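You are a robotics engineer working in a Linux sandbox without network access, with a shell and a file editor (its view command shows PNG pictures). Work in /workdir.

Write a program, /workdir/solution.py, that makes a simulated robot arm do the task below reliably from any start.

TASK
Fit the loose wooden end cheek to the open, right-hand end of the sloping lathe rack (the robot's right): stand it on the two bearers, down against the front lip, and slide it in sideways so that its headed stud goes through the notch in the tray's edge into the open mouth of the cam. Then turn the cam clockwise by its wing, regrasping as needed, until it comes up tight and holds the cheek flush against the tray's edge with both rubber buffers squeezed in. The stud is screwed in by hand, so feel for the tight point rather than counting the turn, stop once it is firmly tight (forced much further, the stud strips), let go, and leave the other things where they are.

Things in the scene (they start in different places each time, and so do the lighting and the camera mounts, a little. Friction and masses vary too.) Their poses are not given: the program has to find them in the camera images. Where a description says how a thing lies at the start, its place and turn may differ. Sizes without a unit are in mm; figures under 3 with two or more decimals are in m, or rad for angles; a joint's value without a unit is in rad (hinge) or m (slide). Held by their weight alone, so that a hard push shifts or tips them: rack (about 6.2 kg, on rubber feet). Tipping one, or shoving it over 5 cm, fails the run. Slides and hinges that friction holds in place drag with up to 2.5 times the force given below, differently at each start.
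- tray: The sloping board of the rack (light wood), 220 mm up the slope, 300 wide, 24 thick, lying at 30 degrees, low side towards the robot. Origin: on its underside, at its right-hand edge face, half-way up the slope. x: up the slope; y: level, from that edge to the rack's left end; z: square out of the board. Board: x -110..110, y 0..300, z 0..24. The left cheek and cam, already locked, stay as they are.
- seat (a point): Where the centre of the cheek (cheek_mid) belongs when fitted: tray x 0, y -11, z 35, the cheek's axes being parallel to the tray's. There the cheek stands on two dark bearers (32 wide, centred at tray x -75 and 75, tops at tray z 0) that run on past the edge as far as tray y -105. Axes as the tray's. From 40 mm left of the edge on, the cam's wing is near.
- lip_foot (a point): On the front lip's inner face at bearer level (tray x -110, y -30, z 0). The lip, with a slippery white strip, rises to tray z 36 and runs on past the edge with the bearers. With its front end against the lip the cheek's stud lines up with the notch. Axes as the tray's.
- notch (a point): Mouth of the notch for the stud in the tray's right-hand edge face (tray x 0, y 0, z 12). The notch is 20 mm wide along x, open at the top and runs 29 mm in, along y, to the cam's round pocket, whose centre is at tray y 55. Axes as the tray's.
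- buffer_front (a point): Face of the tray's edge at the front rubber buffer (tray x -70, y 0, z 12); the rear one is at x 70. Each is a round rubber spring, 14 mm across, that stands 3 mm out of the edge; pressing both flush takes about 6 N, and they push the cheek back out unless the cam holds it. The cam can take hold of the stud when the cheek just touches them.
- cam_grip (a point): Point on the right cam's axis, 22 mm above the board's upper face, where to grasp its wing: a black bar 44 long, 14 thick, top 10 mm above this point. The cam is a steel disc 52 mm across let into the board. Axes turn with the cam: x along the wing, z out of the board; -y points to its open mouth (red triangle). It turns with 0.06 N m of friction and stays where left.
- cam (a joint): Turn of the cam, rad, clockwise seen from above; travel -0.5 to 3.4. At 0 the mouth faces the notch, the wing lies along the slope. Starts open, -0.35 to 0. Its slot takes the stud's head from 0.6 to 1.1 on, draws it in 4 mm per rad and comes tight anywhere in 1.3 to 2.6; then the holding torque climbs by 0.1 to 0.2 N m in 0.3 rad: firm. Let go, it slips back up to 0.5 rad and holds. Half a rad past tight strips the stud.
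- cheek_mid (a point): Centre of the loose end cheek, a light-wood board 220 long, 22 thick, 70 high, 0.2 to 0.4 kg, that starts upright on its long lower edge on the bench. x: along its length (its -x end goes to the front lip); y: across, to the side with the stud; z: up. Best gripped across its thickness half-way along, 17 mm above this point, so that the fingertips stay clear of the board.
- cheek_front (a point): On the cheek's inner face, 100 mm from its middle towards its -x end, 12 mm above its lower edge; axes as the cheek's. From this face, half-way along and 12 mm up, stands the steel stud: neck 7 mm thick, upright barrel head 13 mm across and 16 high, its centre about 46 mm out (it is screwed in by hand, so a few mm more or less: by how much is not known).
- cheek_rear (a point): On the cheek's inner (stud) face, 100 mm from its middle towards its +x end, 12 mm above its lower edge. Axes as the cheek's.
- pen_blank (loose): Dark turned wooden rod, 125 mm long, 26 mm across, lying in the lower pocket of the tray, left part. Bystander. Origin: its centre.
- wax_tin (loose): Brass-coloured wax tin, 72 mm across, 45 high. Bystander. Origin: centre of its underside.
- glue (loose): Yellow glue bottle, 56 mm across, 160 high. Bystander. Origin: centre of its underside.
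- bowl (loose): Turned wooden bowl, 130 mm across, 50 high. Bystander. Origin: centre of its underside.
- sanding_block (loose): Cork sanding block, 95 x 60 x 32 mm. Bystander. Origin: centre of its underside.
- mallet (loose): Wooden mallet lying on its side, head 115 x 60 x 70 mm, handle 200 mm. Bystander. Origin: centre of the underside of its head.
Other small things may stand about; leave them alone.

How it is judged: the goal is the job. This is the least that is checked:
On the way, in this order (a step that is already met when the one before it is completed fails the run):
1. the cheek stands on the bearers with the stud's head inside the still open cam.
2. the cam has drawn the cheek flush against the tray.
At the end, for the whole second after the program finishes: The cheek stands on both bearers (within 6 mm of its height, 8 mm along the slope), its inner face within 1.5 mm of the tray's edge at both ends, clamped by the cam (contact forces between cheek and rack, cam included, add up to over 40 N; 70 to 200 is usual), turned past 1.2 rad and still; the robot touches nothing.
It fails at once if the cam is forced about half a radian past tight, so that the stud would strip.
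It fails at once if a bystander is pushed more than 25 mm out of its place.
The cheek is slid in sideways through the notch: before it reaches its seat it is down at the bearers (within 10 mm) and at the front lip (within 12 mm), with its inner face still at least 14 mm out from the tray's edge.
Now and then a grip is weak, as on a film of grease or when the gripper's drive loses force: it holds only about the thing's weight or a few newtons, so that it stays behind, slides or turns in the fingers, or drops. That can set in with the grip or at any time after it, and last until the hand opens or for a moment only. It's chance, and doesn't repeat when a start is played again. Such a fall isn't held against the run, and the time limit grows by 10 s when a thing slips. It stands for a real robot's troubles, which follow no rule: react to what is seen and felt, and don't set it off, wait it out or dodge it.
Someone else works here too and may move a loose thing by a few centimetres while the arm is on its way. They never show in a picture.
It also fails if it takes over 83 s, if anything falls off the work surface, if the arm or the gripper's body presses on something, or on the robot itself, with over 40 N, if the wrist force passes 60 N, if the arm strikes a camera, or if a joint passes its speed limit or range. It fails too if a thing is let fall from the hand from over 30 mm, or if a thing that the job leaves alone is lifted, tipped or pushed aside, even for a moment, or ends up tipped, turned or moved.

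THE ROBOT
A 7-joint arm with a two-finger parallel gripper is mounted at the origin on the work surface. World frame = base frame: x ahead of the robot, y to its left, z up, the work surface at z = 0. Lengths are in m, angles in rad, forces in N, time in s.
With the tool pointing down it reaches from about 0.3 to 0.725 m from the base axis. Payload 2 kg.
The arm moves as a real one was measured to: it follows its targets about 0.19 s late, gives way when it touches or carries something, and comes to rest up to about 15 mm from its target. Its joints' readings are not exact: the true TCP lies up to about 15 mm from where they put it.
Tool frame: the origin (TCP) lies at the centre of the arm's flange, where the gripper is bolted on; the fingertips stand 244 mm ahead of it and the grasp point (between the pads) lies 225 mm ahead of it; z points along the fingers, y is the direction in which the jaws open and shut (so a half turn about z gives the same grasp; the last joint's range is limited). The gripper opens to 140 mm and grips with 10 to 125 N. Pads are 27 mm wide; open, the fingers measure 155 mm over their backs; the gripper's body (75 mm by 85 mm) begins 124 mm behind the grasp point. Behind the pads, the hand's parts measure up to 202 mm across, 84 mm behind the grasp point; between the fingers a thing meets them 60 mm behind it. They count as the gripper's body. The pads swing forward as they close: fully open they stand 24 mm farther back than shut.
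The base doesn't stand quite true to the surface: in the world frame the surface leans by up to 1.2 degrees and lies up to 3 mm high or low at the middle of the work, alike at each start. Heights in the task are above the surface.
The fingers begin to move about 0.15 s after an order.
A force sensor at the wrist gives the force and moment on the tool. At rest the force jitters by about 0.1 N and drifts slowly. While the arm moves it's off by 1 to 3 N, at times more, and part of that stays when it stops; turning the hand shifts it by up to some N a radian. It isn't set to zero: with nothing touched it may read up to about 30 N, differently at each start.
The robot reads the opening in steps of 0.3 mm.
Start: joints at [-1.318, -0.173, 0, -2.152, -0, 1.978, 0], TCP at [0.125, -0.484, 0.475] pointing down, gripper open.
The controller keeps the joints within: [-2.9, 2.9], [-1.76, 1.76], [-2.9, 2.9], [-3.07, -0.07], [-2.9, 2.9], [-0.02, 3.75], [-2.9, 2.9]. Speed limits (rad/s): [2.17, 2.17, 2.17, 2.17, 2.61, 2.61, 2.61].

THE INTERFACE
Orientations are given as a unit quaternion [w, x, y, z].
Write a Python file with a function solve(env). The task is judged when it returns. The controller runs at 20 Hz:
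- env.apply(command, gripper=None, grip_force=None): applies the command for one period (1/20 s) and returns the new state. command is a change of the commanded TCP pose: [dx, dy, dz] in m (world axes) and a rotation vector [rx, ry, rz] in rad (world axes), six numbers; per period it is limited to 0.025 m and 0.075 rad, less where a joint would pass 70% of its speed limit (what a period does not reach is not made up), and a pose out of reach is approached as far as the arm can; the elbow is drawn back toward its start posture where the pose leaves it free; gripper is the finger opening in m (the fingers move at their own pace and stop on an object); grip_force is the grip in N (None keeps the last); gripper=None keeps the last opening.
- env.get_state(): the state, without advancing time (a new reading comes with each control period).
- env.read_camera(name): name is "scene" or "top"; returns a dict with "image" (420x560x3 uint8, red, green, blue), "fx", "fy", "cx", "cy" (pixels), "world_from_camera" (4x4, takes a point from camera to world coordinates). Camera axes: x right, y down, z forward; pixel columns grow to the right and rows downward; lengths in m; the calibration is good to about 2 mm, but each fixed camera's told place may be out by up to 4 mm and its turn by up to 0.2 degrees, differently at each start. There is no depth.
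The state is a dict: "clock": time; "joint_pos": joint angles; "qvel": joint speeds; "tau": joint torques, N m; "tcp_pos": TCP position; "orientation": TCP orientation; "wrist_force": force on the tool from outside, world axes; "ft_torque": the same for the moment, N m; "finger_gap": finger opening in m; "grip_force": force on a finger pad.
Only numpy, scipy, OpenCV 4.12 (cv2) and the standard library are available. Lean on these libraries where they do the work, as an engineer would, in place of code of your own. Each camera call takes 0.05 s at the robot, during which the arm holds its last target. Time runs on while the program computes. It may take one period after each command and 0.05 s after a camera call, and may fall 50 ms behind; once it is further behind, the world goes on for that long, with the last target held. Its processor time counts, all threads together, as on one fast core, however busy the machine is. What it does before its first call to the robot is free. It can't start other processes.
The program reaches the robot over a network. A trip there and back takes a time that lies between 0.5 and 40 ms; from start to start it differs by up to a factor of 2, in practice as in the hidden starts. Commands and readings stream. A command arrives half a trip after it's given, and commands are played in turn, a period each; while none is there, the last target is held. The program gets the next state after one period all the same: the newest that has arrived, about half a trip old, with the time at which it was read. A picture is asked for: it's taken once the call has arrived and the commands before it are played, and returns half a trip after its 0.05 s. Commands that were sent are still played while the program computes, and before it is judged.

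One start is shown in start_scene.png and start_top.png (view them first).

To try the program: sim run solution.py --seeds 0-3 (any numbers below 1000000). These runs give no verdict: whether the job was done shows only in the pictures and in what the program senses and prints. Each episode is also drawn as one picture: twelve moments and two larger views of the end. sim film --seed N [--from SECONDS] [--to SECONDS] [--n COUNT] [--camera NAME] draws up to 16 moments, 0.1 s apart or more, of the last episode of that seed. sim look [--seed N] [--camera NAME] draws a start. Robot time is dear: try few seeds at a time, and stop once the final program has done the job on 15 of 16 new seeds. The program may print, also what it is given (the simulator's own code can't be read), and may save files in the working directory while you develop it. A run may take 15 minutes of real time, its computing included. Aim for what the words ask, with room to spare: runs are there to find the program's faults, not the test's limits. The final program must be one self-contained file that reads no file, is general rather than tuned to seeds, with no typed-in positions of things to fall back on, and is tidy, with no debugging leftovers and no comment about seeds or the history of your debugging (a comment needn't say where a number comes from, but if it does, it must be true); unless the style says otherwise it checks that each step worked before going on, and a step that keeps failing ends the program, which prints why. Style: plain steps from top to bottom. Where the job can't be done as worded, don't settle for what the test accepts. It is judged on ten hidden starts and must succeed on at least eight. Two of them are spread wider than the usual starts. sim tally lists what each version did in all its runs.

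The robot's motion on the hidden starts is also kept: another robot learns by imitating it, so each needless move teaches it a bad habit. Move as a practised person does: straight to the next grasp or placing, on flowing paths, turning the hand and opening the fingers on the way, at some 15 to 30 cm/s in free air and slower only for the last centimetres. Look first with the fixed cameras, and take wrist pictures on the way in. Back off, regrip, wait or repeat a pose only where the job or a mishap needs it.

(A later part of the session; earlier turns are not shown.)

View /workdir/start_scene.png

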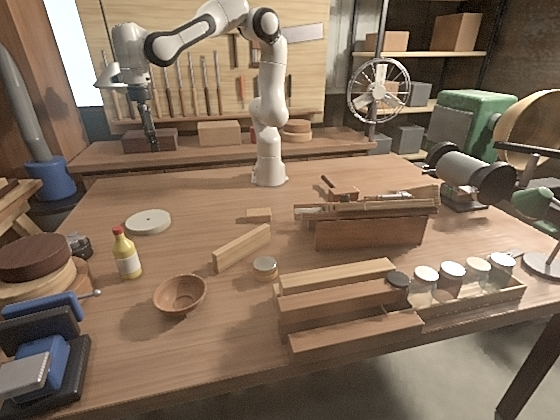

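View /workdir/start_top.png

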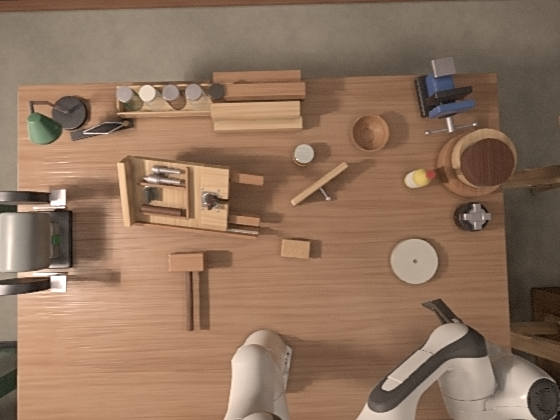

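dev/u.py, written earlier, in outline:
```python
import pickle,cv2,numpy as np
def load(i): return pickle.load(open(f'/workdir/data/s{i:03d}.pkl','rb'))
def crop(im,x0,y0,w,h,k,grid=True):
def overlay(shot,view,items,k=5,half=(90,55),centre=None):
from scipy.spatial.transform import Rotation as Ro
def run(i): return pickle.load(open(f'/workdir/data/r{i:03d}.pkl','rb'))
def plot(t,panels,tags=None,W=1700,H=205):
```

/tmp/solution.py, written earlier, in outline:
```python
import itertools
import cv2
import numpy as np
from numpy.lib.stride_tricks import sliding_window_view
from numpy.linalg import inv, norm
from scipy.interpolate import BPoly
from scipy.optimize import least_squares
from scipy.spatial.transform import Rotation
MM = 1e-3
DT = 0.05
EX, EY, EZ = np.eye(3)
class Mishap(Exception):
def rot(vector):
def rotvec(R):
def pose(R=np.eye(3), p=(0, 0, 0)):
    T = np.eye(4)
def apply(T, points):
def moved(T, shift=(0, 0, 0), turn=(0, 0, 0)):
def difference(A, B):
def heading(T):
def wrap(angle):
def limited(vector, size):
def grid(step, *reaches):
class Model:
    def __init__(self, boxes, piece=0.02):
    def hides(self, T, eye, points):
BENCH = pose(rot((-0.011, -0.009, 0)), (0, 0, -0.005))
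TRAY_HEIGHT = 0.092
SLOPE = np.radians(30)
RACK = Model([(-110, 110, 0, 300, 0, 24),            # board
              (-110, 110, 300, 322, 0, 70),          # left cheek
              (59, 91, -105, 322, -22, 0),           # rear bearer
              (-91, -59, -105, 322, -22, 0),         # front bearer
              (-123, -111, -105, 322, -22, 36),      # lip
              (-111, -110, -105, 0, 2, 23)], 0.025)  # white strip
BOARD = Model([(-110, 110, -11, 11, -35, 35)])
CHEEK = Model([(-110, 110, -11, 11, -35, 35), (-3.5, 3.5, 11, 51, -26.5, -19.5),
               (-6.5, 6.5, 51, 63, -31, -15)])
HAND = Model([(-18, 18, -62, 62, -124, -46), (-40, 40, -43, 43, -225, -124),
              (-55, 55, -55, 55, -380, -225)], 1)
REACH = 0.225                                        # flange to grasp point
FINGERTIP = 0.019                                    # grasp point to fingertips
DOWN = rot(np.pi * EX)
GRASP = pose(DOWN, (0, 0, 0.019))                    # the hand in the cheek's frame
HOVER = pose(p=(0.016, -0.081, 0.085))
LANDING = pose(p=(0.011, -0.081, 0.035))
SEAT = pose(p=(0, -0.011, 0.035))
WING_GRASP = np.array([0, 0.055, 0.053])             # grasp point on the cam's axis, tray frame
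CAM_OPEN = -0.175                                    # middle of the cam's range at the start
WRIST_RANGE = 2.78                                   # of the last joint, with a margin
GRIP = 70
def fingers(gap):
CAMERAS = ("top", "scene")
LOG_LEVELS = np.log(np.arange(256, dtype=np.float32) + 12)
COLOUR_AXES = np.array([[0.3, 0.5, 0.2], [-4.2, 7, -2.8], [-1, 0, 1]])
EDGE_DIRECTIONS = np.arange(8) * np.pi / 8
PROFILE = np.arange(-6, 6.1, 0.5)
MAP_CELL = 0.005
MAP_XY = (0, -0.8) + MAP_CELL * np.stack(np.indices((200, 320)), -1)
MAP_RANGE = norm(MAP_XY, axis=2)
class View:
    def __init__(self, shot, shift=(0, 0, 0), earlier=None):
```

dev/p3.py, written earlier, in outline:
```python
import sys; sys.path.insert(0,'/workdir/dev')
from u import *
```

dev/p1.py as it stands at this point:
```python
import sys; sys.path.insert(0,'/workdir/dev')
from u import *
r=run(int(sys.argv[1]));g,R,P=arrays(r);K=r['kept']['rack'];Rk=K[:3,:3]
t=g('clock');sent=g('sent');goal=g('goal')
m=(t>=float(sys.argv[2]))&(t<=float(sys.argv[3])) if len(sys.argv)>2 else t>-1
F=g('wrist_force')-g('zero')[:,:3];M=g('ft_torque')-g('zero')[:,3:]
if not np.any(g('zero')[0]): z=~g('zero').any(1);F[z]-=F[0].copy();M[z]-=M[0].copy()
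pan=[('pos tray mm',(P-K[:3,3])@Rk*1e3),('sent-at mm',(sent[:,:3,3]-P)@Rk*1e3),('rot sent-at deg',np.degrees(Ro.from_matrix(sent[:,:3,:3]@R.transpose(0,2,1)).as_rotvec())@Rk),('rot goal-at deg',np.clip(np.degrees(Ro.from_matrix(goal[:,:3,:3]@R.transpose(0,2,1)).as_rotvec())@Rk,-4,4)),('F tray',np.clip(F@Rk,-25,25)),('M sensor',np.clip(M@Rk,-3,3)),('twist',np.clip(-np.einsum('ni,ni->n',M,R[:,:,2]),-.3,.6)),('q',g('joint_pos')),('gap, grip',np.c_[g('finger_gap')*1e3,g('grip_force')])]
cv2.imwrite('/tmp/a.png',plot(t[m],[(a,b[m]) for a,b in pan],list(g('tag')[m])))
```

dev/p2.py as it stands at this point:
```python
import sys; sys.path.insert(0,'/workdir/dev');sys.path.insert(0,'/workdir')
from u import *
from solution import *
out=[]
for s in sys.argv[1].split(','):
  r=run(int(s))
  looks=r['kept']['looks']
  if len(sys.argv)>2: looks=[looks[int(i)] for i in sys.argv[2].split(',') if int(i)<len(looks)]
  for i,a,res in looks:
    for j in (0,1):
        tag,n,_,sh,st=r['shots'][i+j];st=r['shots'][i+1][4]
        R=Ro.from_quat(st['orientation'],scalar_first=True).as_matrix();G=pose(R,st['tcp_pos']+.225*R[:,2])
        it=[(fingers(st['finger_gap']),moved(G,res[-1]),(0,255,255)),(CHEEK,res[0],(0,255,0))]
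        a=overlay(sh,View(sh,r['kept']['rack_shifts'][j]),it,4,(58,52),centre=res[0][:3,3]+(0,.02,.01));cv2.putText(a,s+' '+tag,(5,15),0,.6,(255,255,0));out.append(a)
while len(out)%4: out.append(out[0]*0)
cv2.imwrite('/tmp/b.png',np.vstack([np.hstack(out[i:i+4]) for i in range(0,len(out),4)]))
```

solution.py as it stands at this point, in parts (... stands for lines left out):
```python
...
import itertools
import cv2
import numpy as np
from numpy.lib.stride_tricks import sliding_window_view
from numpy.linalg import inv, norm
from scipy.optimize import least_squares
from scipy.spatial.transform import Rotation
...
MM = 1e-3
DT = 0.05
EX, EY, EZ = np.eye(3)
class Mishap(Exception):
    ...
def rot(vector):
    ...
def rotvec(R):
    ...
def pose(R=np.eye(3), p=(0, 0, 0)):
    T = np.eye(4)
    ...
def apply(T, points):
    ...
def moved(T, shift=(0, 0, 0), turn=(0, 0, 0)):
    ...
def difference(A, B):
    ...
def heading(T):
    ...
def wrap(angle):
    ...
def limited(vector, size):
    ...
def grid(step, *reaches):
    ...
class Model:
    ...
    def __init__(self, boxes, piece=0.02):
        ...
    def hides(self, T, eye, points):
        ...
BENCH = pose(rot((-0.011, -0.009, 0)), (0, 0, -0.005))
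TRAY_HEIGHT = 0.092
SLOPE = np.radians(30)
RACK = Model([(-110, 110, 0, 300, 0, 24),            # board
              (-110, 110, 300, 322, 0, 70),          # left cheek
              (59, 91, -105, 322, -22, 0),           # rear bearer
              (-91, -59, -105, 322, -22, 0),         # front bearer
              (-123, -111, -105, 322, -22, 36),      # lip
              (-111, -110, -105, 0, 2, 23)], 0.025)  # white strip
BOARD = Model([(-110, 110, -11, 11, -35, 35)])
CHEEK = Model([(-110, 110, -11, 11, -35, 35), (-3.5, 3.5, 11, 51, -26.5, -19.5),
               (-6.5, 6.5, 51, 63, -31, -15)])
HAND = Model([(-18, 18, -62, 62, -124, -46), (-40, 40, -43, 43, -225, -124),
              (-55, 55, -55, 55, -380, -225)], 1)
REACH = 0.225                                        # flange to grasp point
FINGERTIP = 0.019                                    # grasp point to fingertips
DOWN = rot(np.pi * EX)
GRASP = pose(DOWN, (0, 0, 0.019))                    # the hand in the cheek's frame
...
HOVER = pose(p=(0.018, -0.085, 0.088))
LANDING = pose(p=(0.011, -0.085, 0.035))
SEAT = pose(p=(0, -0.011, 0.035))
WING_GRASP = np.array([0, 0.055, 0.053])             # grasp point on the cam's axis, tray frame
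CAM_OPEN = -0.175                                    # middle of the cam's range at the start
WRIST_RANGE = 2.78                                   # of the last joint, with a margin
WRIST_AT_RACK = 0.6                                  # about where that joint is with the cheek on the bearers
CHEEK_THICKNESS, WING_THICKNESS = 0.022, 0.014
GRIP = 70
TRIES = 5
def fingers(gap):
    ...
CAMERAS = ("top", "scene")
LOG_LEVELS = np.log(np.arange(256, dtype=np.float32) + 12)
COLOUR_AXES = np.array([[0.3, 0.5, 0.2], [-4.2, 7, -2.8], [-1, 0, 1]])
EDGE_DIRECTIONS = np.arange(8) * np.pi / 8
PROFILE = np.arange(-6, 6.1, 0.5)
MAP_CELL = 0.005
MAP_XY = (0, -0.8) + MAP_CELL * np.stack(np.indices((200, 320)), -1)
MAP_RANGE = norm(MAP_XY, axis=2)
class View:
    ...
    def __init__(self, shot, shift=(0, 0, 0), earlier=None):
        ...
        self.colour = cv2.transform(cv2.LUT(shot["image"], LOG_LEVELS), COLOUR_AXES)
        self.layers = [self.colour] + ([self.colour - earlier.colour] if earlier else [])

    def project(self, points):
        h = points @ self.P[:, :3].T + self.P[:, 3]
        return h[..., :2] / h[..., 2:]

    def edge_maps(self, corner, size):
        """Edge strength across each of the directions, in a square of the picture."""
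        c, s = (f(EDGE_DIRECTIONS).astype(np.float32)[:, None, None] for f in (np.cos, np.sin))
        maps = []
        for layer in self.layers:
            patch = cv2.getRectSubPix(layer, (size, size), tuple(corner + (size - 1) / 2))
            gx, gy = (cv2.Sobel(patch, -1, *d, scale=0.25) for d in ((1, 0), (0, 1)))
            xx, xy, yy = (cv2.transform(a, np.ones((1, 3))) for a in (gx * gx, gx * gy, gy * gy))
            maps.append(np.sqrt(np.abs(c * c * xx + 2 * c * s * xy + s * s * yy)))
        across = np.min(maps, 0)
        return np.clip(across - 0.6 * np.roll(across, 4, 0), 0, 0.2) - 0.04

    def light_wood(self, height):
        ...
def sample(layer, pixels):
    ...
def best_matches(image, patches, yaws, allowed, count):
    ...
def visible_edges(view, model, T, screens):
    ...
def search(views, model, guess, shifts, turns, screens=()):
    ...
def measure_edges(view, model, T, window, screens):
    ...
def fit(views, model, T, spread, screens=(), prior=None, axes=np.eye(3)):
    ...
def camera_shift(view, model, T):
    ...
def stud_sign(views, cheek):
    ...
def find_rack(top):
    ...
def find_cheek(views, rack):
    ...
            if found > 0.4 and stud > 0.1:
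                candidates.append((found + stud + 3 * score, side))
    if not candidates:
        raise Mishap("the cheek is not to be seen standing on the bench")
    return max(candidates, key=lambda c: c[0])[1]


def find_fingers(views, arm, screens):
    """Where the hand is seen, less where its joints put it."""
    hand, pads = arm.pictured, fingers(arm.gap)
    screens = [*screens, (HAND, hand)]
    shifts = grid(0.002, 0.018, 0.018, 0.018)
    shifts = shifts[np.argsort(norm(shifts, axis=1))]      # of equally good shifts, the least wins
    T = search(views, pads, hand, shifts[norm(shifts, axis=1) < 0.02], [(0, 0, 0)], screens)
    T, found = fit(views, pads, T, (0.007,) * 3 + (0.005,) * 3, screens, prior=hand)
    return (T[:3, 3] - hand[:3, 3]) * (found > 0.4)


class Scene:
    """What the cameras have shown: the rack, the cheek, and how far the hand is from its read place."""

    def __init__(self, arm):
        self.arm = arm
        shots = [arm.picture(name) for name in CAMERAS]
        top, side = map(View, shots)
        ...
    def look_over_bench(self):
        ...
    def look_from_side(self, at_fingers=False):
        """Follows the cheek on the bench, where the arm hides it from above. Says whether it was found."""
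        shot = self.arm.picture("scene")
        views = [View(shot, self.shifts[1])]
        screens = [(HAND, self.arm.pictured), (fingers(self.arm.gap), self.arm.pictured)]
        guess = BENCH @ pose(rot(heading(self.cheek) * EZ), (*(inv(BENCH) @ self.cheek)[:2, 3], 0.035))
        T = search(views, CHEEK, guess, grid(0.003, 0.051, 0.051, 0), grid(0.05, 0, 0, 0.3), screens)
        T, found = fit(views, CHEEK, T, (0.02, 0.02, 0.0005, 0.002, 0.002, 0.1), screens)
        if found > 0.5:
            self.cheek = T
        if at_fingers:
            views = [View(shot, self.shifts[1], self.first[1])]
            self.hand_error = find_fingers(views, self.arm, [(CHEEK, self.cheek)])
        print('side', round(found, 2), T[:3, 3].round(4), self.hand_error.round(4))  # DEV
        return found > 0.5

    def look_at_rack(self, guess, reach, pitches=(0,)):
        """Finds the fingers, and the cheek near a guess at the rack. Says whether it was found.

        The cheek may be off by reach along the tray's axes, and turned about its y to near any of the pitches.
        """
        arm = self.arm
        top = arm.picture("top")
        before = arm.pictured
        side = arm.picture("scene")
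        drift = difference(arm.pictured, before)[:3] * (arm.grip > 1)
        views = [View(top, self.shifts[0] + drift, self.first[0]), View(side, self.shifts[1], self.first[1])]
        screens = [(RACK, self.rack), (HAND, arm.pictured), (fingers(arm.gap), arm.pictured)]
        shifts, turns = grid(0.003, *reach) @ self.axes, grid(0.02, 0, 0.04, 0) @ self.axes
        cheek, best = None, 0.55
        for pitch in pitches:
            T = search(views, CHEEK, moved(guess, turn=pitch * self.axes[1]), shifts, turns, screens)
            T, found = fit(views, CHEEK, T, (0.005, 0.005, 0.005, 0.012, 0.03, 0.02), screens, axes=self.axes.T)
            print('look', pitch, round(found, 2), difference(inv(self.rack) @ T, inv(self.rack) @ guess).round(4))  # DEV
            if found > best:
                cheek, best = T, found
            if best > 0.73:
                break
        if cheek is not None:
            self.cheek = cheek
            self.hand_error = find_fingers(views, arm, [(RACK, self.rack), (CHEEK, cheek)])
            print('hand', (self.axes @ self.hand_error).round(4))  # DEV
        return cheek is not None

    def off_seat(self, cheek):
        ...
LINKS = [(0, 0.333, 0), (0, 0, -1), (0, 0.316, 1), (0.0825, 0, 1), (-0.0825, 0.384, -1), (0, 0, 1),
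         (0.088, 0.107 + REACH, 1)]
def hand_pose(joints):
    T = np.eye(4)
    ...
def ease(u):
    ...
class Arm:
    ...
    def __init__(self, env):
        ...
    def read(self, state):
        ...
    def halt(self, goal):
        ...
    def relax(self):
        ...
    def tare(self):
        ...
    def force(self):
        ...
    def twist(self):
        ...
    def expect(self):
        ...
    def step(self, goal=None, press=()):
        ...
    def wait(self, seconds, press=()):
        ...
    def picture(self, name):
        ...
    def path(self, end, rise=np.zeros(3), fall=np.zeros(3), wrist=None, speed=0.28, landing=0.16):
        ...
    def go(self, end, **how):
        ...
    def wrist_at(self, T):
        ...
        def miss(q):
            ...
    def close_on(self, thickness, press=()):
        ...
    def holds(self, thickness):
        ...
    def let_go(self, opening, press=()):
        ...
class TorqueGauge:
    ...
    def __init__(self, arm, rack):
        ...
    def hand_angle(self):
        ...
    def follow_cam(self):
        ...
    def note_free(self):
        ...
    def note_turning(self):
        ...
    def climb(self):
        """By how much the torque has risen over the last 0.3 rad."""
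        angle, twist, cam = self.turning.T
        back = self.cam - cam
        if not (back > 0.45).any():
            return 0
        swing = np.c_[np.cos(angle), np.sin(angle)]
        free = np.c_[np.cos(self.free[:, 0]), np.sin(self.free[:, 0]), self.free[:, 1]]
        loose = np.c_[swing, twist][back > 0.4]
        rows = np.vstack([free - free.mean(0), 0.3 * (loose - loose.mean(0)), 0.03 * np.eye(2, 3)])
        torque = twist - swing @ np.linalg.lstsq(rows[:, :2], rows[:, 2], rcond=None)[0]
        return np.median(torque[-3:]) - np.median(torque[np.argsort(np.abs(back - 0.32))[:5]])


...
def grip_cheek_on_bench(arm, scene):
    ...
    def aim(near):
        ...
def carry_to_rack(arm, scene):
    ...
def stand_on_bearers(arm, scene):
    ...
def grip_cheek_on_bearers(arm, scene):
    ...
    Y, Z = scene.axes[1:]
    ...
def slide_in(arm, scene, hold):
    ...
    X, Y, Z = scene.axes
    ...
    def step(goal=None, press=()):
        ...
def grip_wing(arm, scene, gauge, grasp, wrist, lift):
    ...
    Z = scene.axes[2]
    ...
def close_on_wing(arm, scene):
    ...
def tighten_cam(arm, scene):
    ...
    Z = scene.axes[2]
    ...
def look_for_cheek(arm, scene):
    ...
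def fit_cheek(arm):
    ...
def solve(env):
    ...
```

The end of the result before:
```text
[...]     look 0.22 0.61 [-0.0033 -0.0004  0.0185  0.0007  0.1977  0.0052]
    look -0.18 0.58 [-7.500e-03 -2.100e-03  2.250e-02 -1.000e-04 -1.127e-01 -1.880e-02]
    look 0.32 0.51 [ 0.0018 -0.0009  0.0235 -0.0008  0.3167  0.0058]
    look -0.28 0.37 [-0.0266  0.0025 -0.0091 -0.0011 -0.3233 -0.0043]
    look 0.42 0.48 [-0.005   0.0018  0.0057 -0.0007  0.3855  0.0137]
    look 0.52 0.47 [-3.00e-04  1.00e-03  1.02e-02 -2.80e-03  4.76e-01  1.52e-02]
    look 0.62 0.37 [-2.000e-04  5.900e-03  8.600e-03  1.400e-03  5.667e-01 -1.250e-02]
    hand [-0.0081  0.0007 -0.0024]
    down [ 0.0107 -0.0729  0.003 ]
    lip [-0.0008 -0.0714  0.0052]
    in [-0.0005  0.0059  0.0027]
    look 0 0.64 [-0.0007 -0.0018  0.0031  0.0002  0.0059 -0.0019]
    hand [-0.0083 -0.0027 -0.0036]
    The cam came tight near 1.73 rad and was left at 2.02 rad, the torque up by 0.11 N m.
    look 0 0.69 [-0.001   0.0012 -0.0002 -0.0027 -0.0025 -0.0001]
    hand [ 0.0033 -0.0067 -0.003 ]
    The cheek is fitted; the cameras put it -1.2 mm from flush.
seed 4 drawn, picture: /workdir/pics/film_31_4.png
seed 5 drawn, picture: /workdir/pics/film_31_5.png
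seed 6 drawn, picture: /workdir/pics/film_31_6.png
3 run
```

```bash
cd /workdir; for s in 4 5 6; do cp data/r00$s.pkl data/r91$s.pkl; done; python3 dev/p1.py 5; cp /tmp/a.png /tmp/c.png; python3 dev/p3.py 4,5,6; python3 dev/p2.py 4,5,6 0,1
```

View /tmp/c.png

View /tmp/a.png

View /tmp/b.png

```text
4 [-0.0009618  -0.06353582  0.12822337] 0.005745453813454315
5 [ 0.04802424  0.35276274 -0.65435869] 0.009263547851237076
6 [-0.07959179 -0.5243091  -0.36220434] 0.008220997485479857
```

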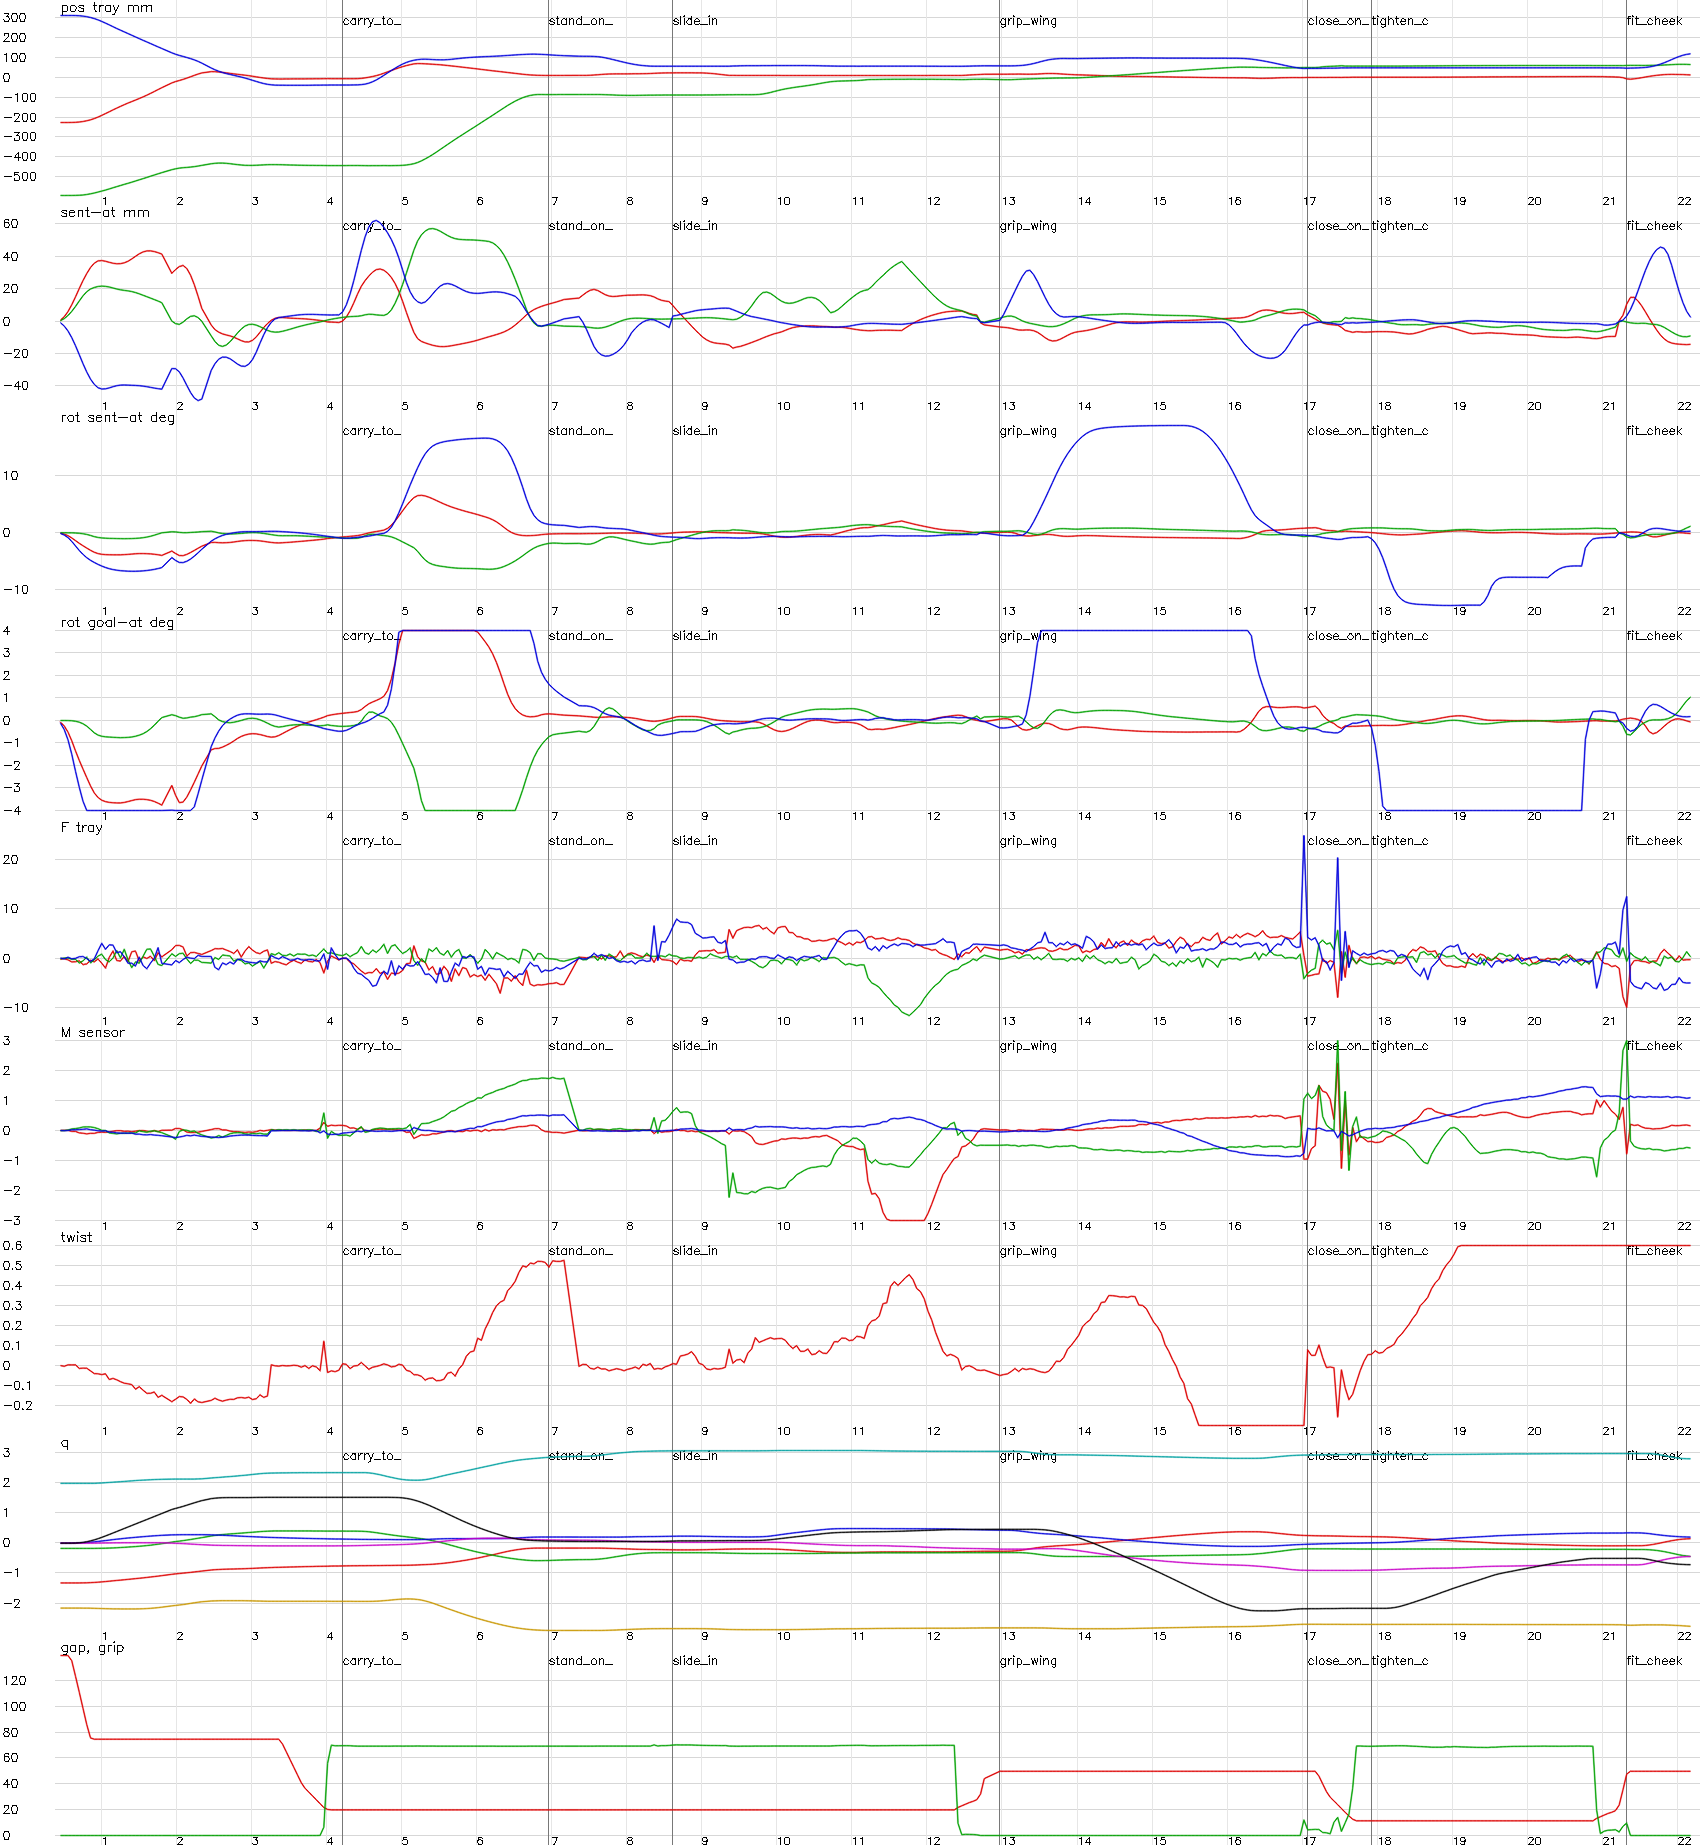

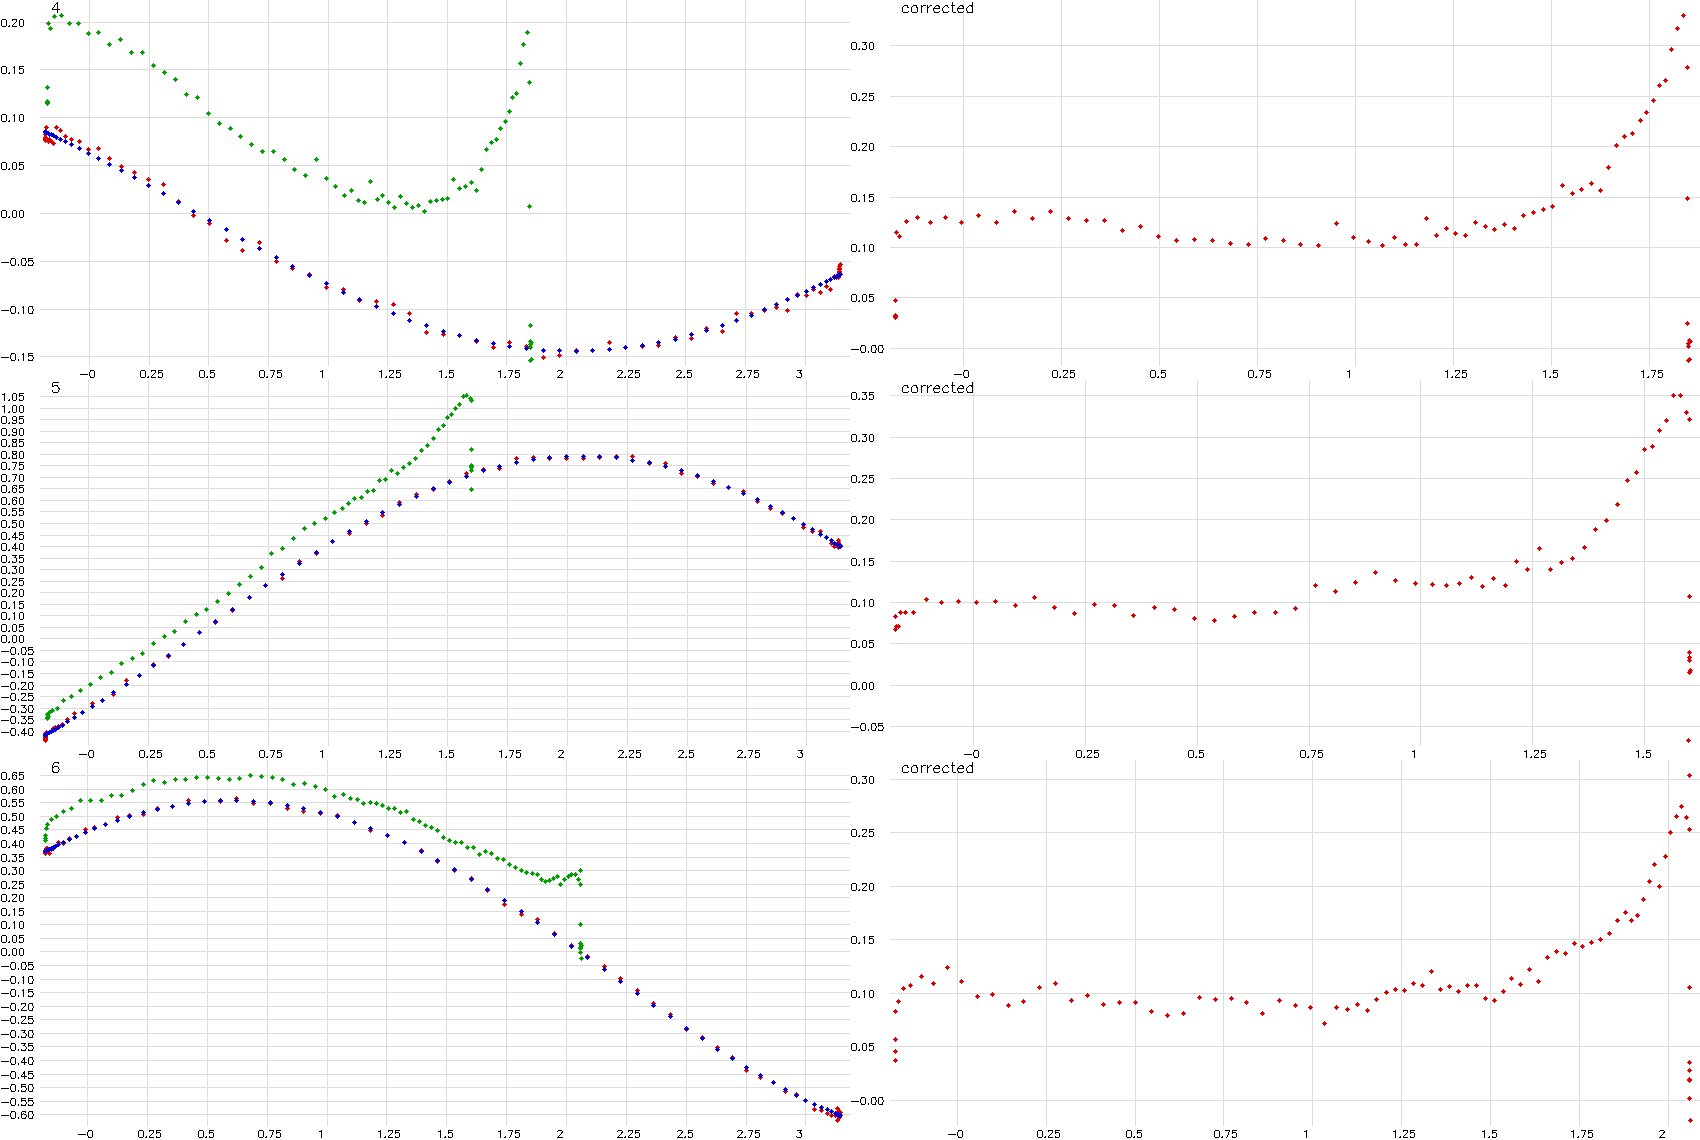

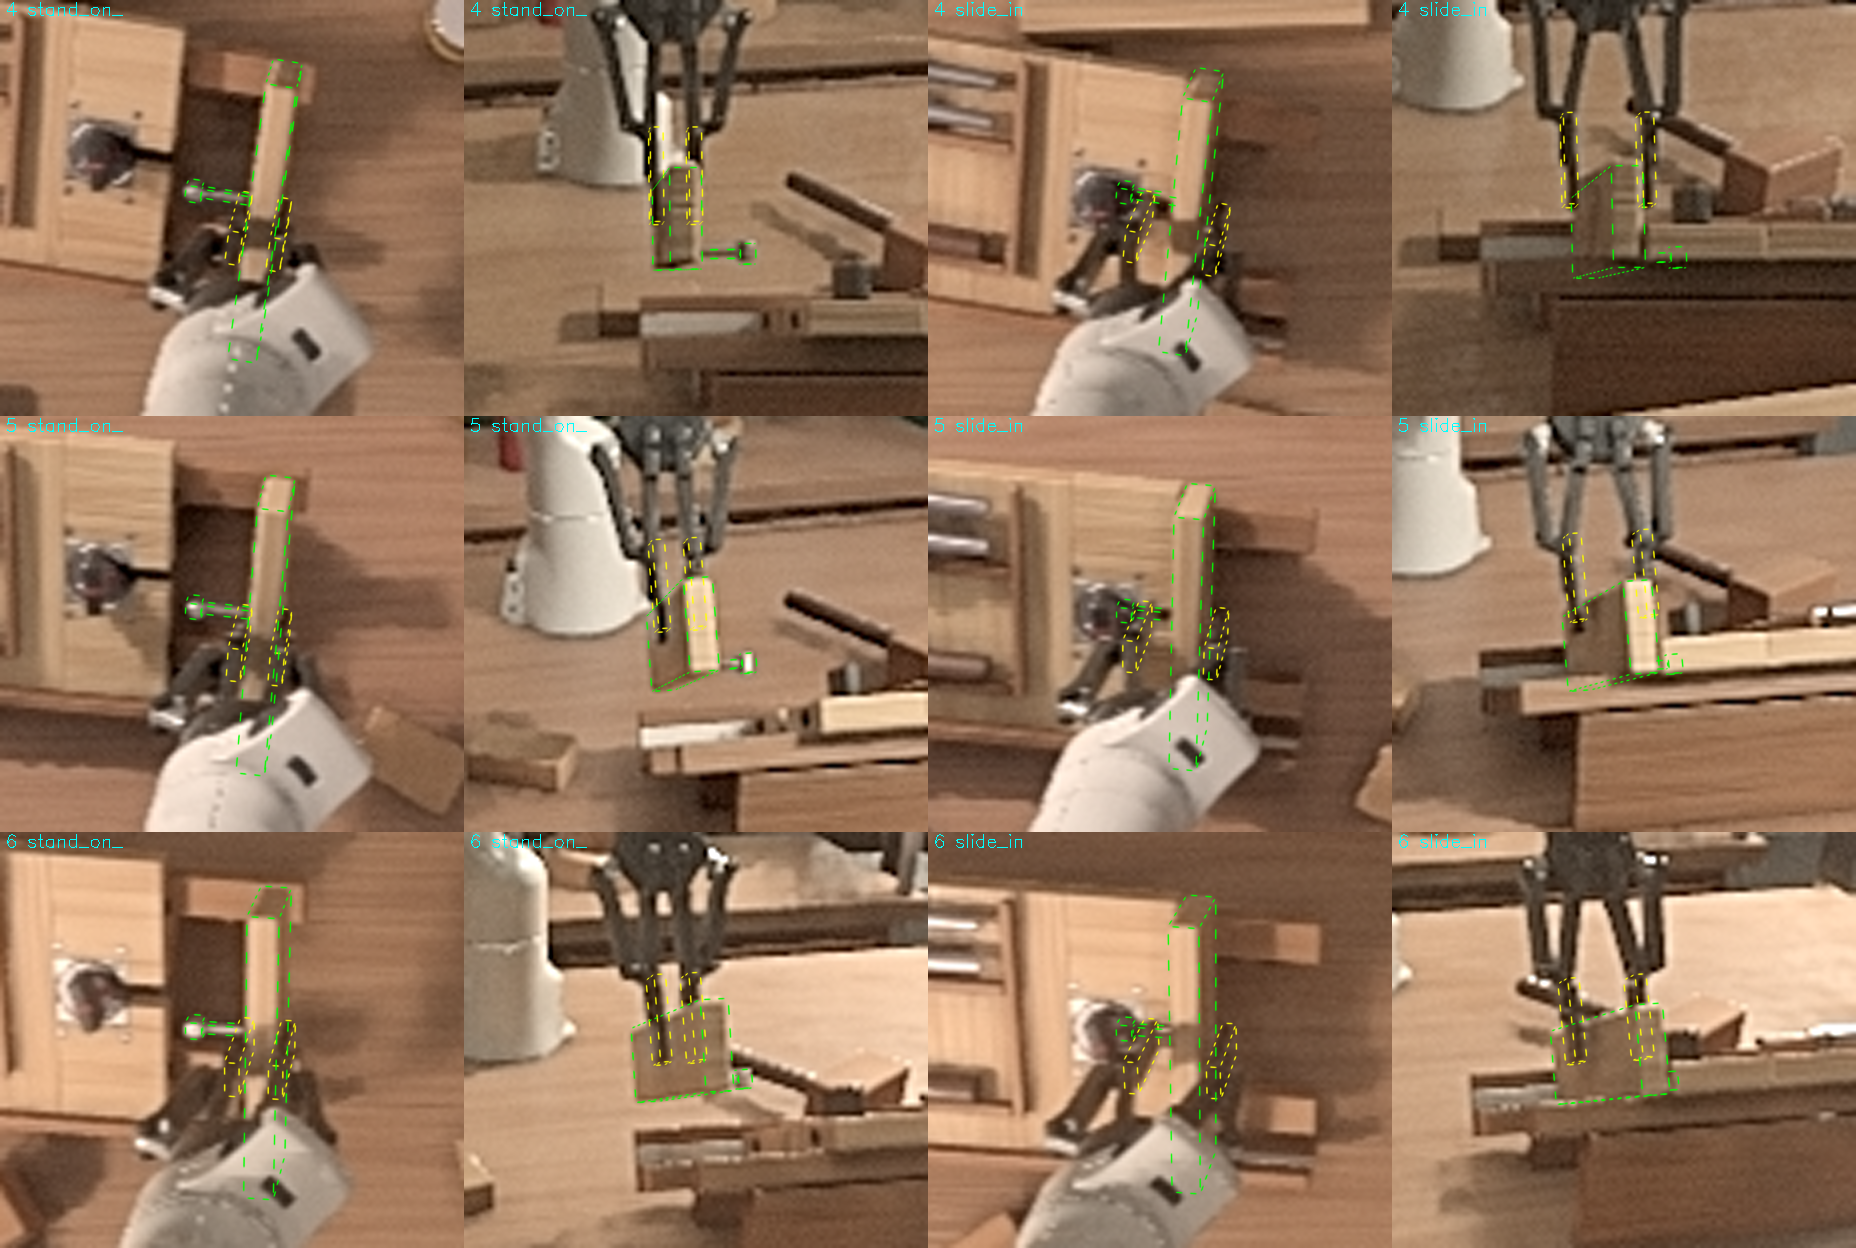

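```bash
cd /workdir; python3 - <<'E'
t=open('solution.py').read()
a=t.index("def find_fingers");b=t.index("class Scene:")
t=t[:a]+'''def find_fingers(sightings, gap, screens):
    """Where the fingers' dark outline is seen, less where the joints put it.

    Each sighting is a view and the hand's pose in it.
    """
    shifts = grid(0.0015, 0.018, 0.018, 0.018)
    score = -0.5 * (norm(shifts, axis=1) / 0.005) ** 2
    pads = fingers(gap)
    filling = np.vstack([box.mean(1) + grid(0.002, *(np.ptp(box, axis=1) / 2 - 0.001)) for box in pads.boxes])
    for view, hand in sightings:
        centre = view.project(hand[:3, 3])
        corner = np.rint(centre) - 60
        points = apply(hand, filling)
        outline, seen, body = np.zeros((3, 121, 121), np.uint8)
        col, row = np.rint(view.project(points) - corner).astype(int).T
        clear = ~np.any([thing.hides(where, view.eye, points) for thing, where in screens], 0)
        outline[row, col] = seen[row[clear], col[clear]] = 1
        for box in HAND.boxes:
            corners = view.project(apply(hand, list(itertools.product(*box)))) - corner
            cv2.fillConvexPoly(body, cv2.convexHull(np.rint(corners).astype(np.int32)), 1)
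        rim = cv2.dilate(seen, np.ones((5, 5))) > outline
        pattern = (seen.astype(np.float32) - rim) * (body == 0)
        match = cv2.matchTemplate(view.finger_likeness(corner - 15, 151) - 0.5, pattern, cv2.TM_CCORR)
        slide = (view.project(hand[:3, 3] + shifts) - centre + 15).astype(np.float32)
        score += 0.6 * cv2.remap(match, slide[:, None], None, cv2.INTER_LINEAR).ravel()
    weight = np.exp(score - score.max())
    return weight @ shifts / weight.sum()


'''+t[b:]
t=t.replace('''    def edge_maps(self, corner, size):''','''    def squares(self, corner, size):
        return [cv2.getRectSubPix(layer, (size, size), tuple(corner + (size - 1) / 2)) for layer in self.layers]

    def finger_likeness(self, corner, size):
        """From 0 to 1: how far a square of the picture is dark, grey and new."""
        now, change = self.squares(corner, size)
        light, _, grey = (now - np.median(self.colour[170:300:4, 150:400:4], axis=(0, 1))).transpose(2, 0, 1)
        dark_grey = np.clip((grey - 0.25 * light - 0.15) / 0.25, 0, 1) * (light < 0)
        return dark_grey * np.clip(norm(change, axis=2) / 0.2, 0.5 * dark_grey, 1)

    def edge_maps(self, corner, size):''')
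t=t.replace('''        for layer in self.layers:
            patch = cv2.getRectSubPix(layer, (size, size), tuple(corner + (size - 1) / 2))
''','''        for patch in self.squares(corner, size):
''')
t=t.replace('''            views = [View(shot, self.shifts[1], self.first[1])]
            self.hand_error = find_fingers(views, self.arm, [(CHEEK, self.cheek)])''','''            sighting = View(shot, self.shifts[1], self.first[1]), self.arm.pictured
            self.hand_error = find_fingers([sighting], self.arm.gap, [(CHEEK, self.cheek)])''')
t=t.replace("find_fingers(views, arm, [(RACK, self.rack), (CHEEK, cheek)])","find_fingers([(view, arm.pictured) for view in views], arm.gap, [(CHEEK, cheek)])")
open('solution.py','w').write(t)
E
cat > dev/t5.py <<'E'
import sys,time; sys.path.insert(0,'/workdir/dev');sys.path.insert(0,'/workdir')
from u import *
from solution import *
np.set_printoptions(precision=1,suppress=True,linewidth=200)
out=[]
for s in sys.argv[1].split(','):
    r=run(int(s));sh=r['kept']['rack_shifts'];K=r['kept']['rack'][:3,:3];first=[View(r['shots'][j][3],sh[j]) for j in(0,1)]
    H=lambda i:hand_pose(r['shots'][i][4]['joint_pos']-.05*r['shots'][i][4]['qvel'])
    todo=[([3],r['kept']['cheek'])]+[([i,i+1],res[0]) for i,a,res in r['kept']['looks']]
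    for n,(idx,C) in enumerate(todo):
        J=[int(r['shots'][i][1]=='scene') for i in idx];gap=r['shots'][idx[-1]][4]['finger_gap']
        S=[(View(r['shots'][i][3],sh[j],first[j]),H(i)) for i,j in zip(idx,J)]
        t=time.process_time();e=find_fingers(S,gap,[(CHEEK,C)]);t=time.process_time()-t
        d=np.array([.008,-.007,.007]);e2=find_fingers([(v,moved(h,d)) for v,h in S],gap,[(CHEEK,C)])+d
        print(s,r['shots'][idx[0]][0],(e@K if n else e)*1e3,(e2@K if n else e2)*1e3,'%.3f'%t)
        if n in(0,2):
          for i,(v,h) in zip(idx,S):
            a=overlay(r['shots'][i][3],v,[(fingers(gap),moved(h,e),(0,255,255))],4,(26,26))
            c=np.rint(v.project(apply(moved(h,e),fingers(gap).mids).mean(0)))-26
            b=cv2.resize((v.finger_likeness(c,52)*255).astype(np.uint8),None,fx=4,fy=4,interpolation=0)
            out.append(np.vstack([a,np.dstack([b]*3)]))
while len(out)%9: out.append(out[0]*0)
cv2.imwrite('/tmp/b.png',np.vstack([np.hstack(out[i:i+9]) for i in range(0,len(out),9)]))
E
export OMP_NUM_THREADS=1 OPENBLAS_NUM_THREADS=1; python3 dev/t5.py 902,903,914,915,916
cat > dev/t6.py <<'E'
import sys,time; sys.path.insert(0,'/workdir/dev');sys.path.insert(0,'/workdir')
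from u import *
from solution import *
from p3 import scatter
class A: pass
out=[]
for s in sys.argv[1].split(','):
    r=run(int(s));g,R,P=arrays(r);tag=g('tag');ser=[]
    for usefree in(1,0):
        a=A();G=TorqueGauge(a,r['kept']['rack']);c=[];th0=None;n=0
        for i in range(len(R)):
            a.at=pose(R[i],P[i]);a.twist=-g('ft_torque')[i]@R[i][:,2]
            if tag[i]=='grip_wing' and r['rows'][i]['grip_force']<.1:
                n+=1
                if usefree or n<8: G.note_free()
            if tag[i] in('tighten_c','turn_cam') and r['rows'][i]['grip_force']>30:
                th=G.follow_cam();th0=th if th0 is None else th0
                if th>th0+.04: G.note_turning();c.append((th,G.climb()))
        ser.append(np.array(c).T)
    out.append(scatter(ser,s,560,330,(-.08,.25)))
while len(out)%3: out.append(out[0]*0)
cv2.imwrite('/tmp/a.png',np.vstack([np.hstack(out[i:i+3]) for i in range(0,len(out),3)]))
E
sed -i 's/0.03 \* np.eye(2, 3)/0.005 * np.eye(2, 3)/' solution.py; python3 dev/t6.py 902,903,914,915,916
```

View /tmp/b.png

View /tmp/a.png

```text
902 pick_up_c [-7.5  9.2 14.5] [ 0.7  9.8 20.6] 0.009
902 stand_on_ [-2.1  0.2  9.9] [13.  -3.  11.3] 0.014
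902 start [ 2.9 -2.4  9.6] [10.6 -3.7 14.7] 0.013
902 grip_wing [-6.   1.2 21.9] [17.6 -9.3 16.5] 0.012
902 start [-7.9 -1.2  2.5] [ 7.1 -5.8 -1.3] 0.012
903 pick_up_c [-5.2  5.  12.1] [-0.   3.9 22.3] 0.007
903 stand_on_ [-2.8  2.7 15.4] [12.5 -5.2 15.2] 0.014
903 start [-3.5 -2.2 12.8] [ 6.3 -6.7 17.3] 0.013
903 grip_wing [-4.  -2.6 20.7] [ 5.5 -8.8 23.4] 0.013
903 start [-3.  -3.   0.8] [ 13.7 -13.4  -0.9] 0.013
914 grip_chee [-5.2  9.9 10.2] [ 5.   6.2 13.2] 0.007
914 stand_on_ [ 1.3 -2.5  2.7] [12.8 -3.5  3.6] 0.013
914 slide_in [-3.5  2.6  3.6] [14.3 -4.1  1.3] 0.013
914 look_for_ [-3.   4.4  7.5] [11.  -2.5  6.2] 0.013
914 slide_in [2.  3.  0.7] [13.5 -6.5  1. ] 0.013
914 fit_cheek [ 2.3 -0.9  2.5] [14.1 -5.4  2.4] 0.013
915 grip_chee [-4.2  4.6  7.8] [ 0.1  4.1 18.6] 0.011
915 stand_on_ [-2.9 -1.1  2. ] [12.2 -4.4  1.8] 0.012
915 slide_in [-2.7 -0.  10.3] [ 6.7 -3.4 11.9] 0.011
915 fit_cheek [-7.7 -2.8  0.5] [10.1 -8.5 -2.4] 0.014
916 grip_chee [-3.3  5.7  7.3] [ 5.3  1.5 13.4] 0.008
916 stand_on_ [0.4 1.9 0.1] [11.3 -6.4  1.8] 0.014
916 slide_in [-0.   1.5  0.1] [11.  -7.8  2.2] 0.014
916 fit_cheek [-1.  -0.5  4.6] [12.5 -8.1  5.2] 0.015
```

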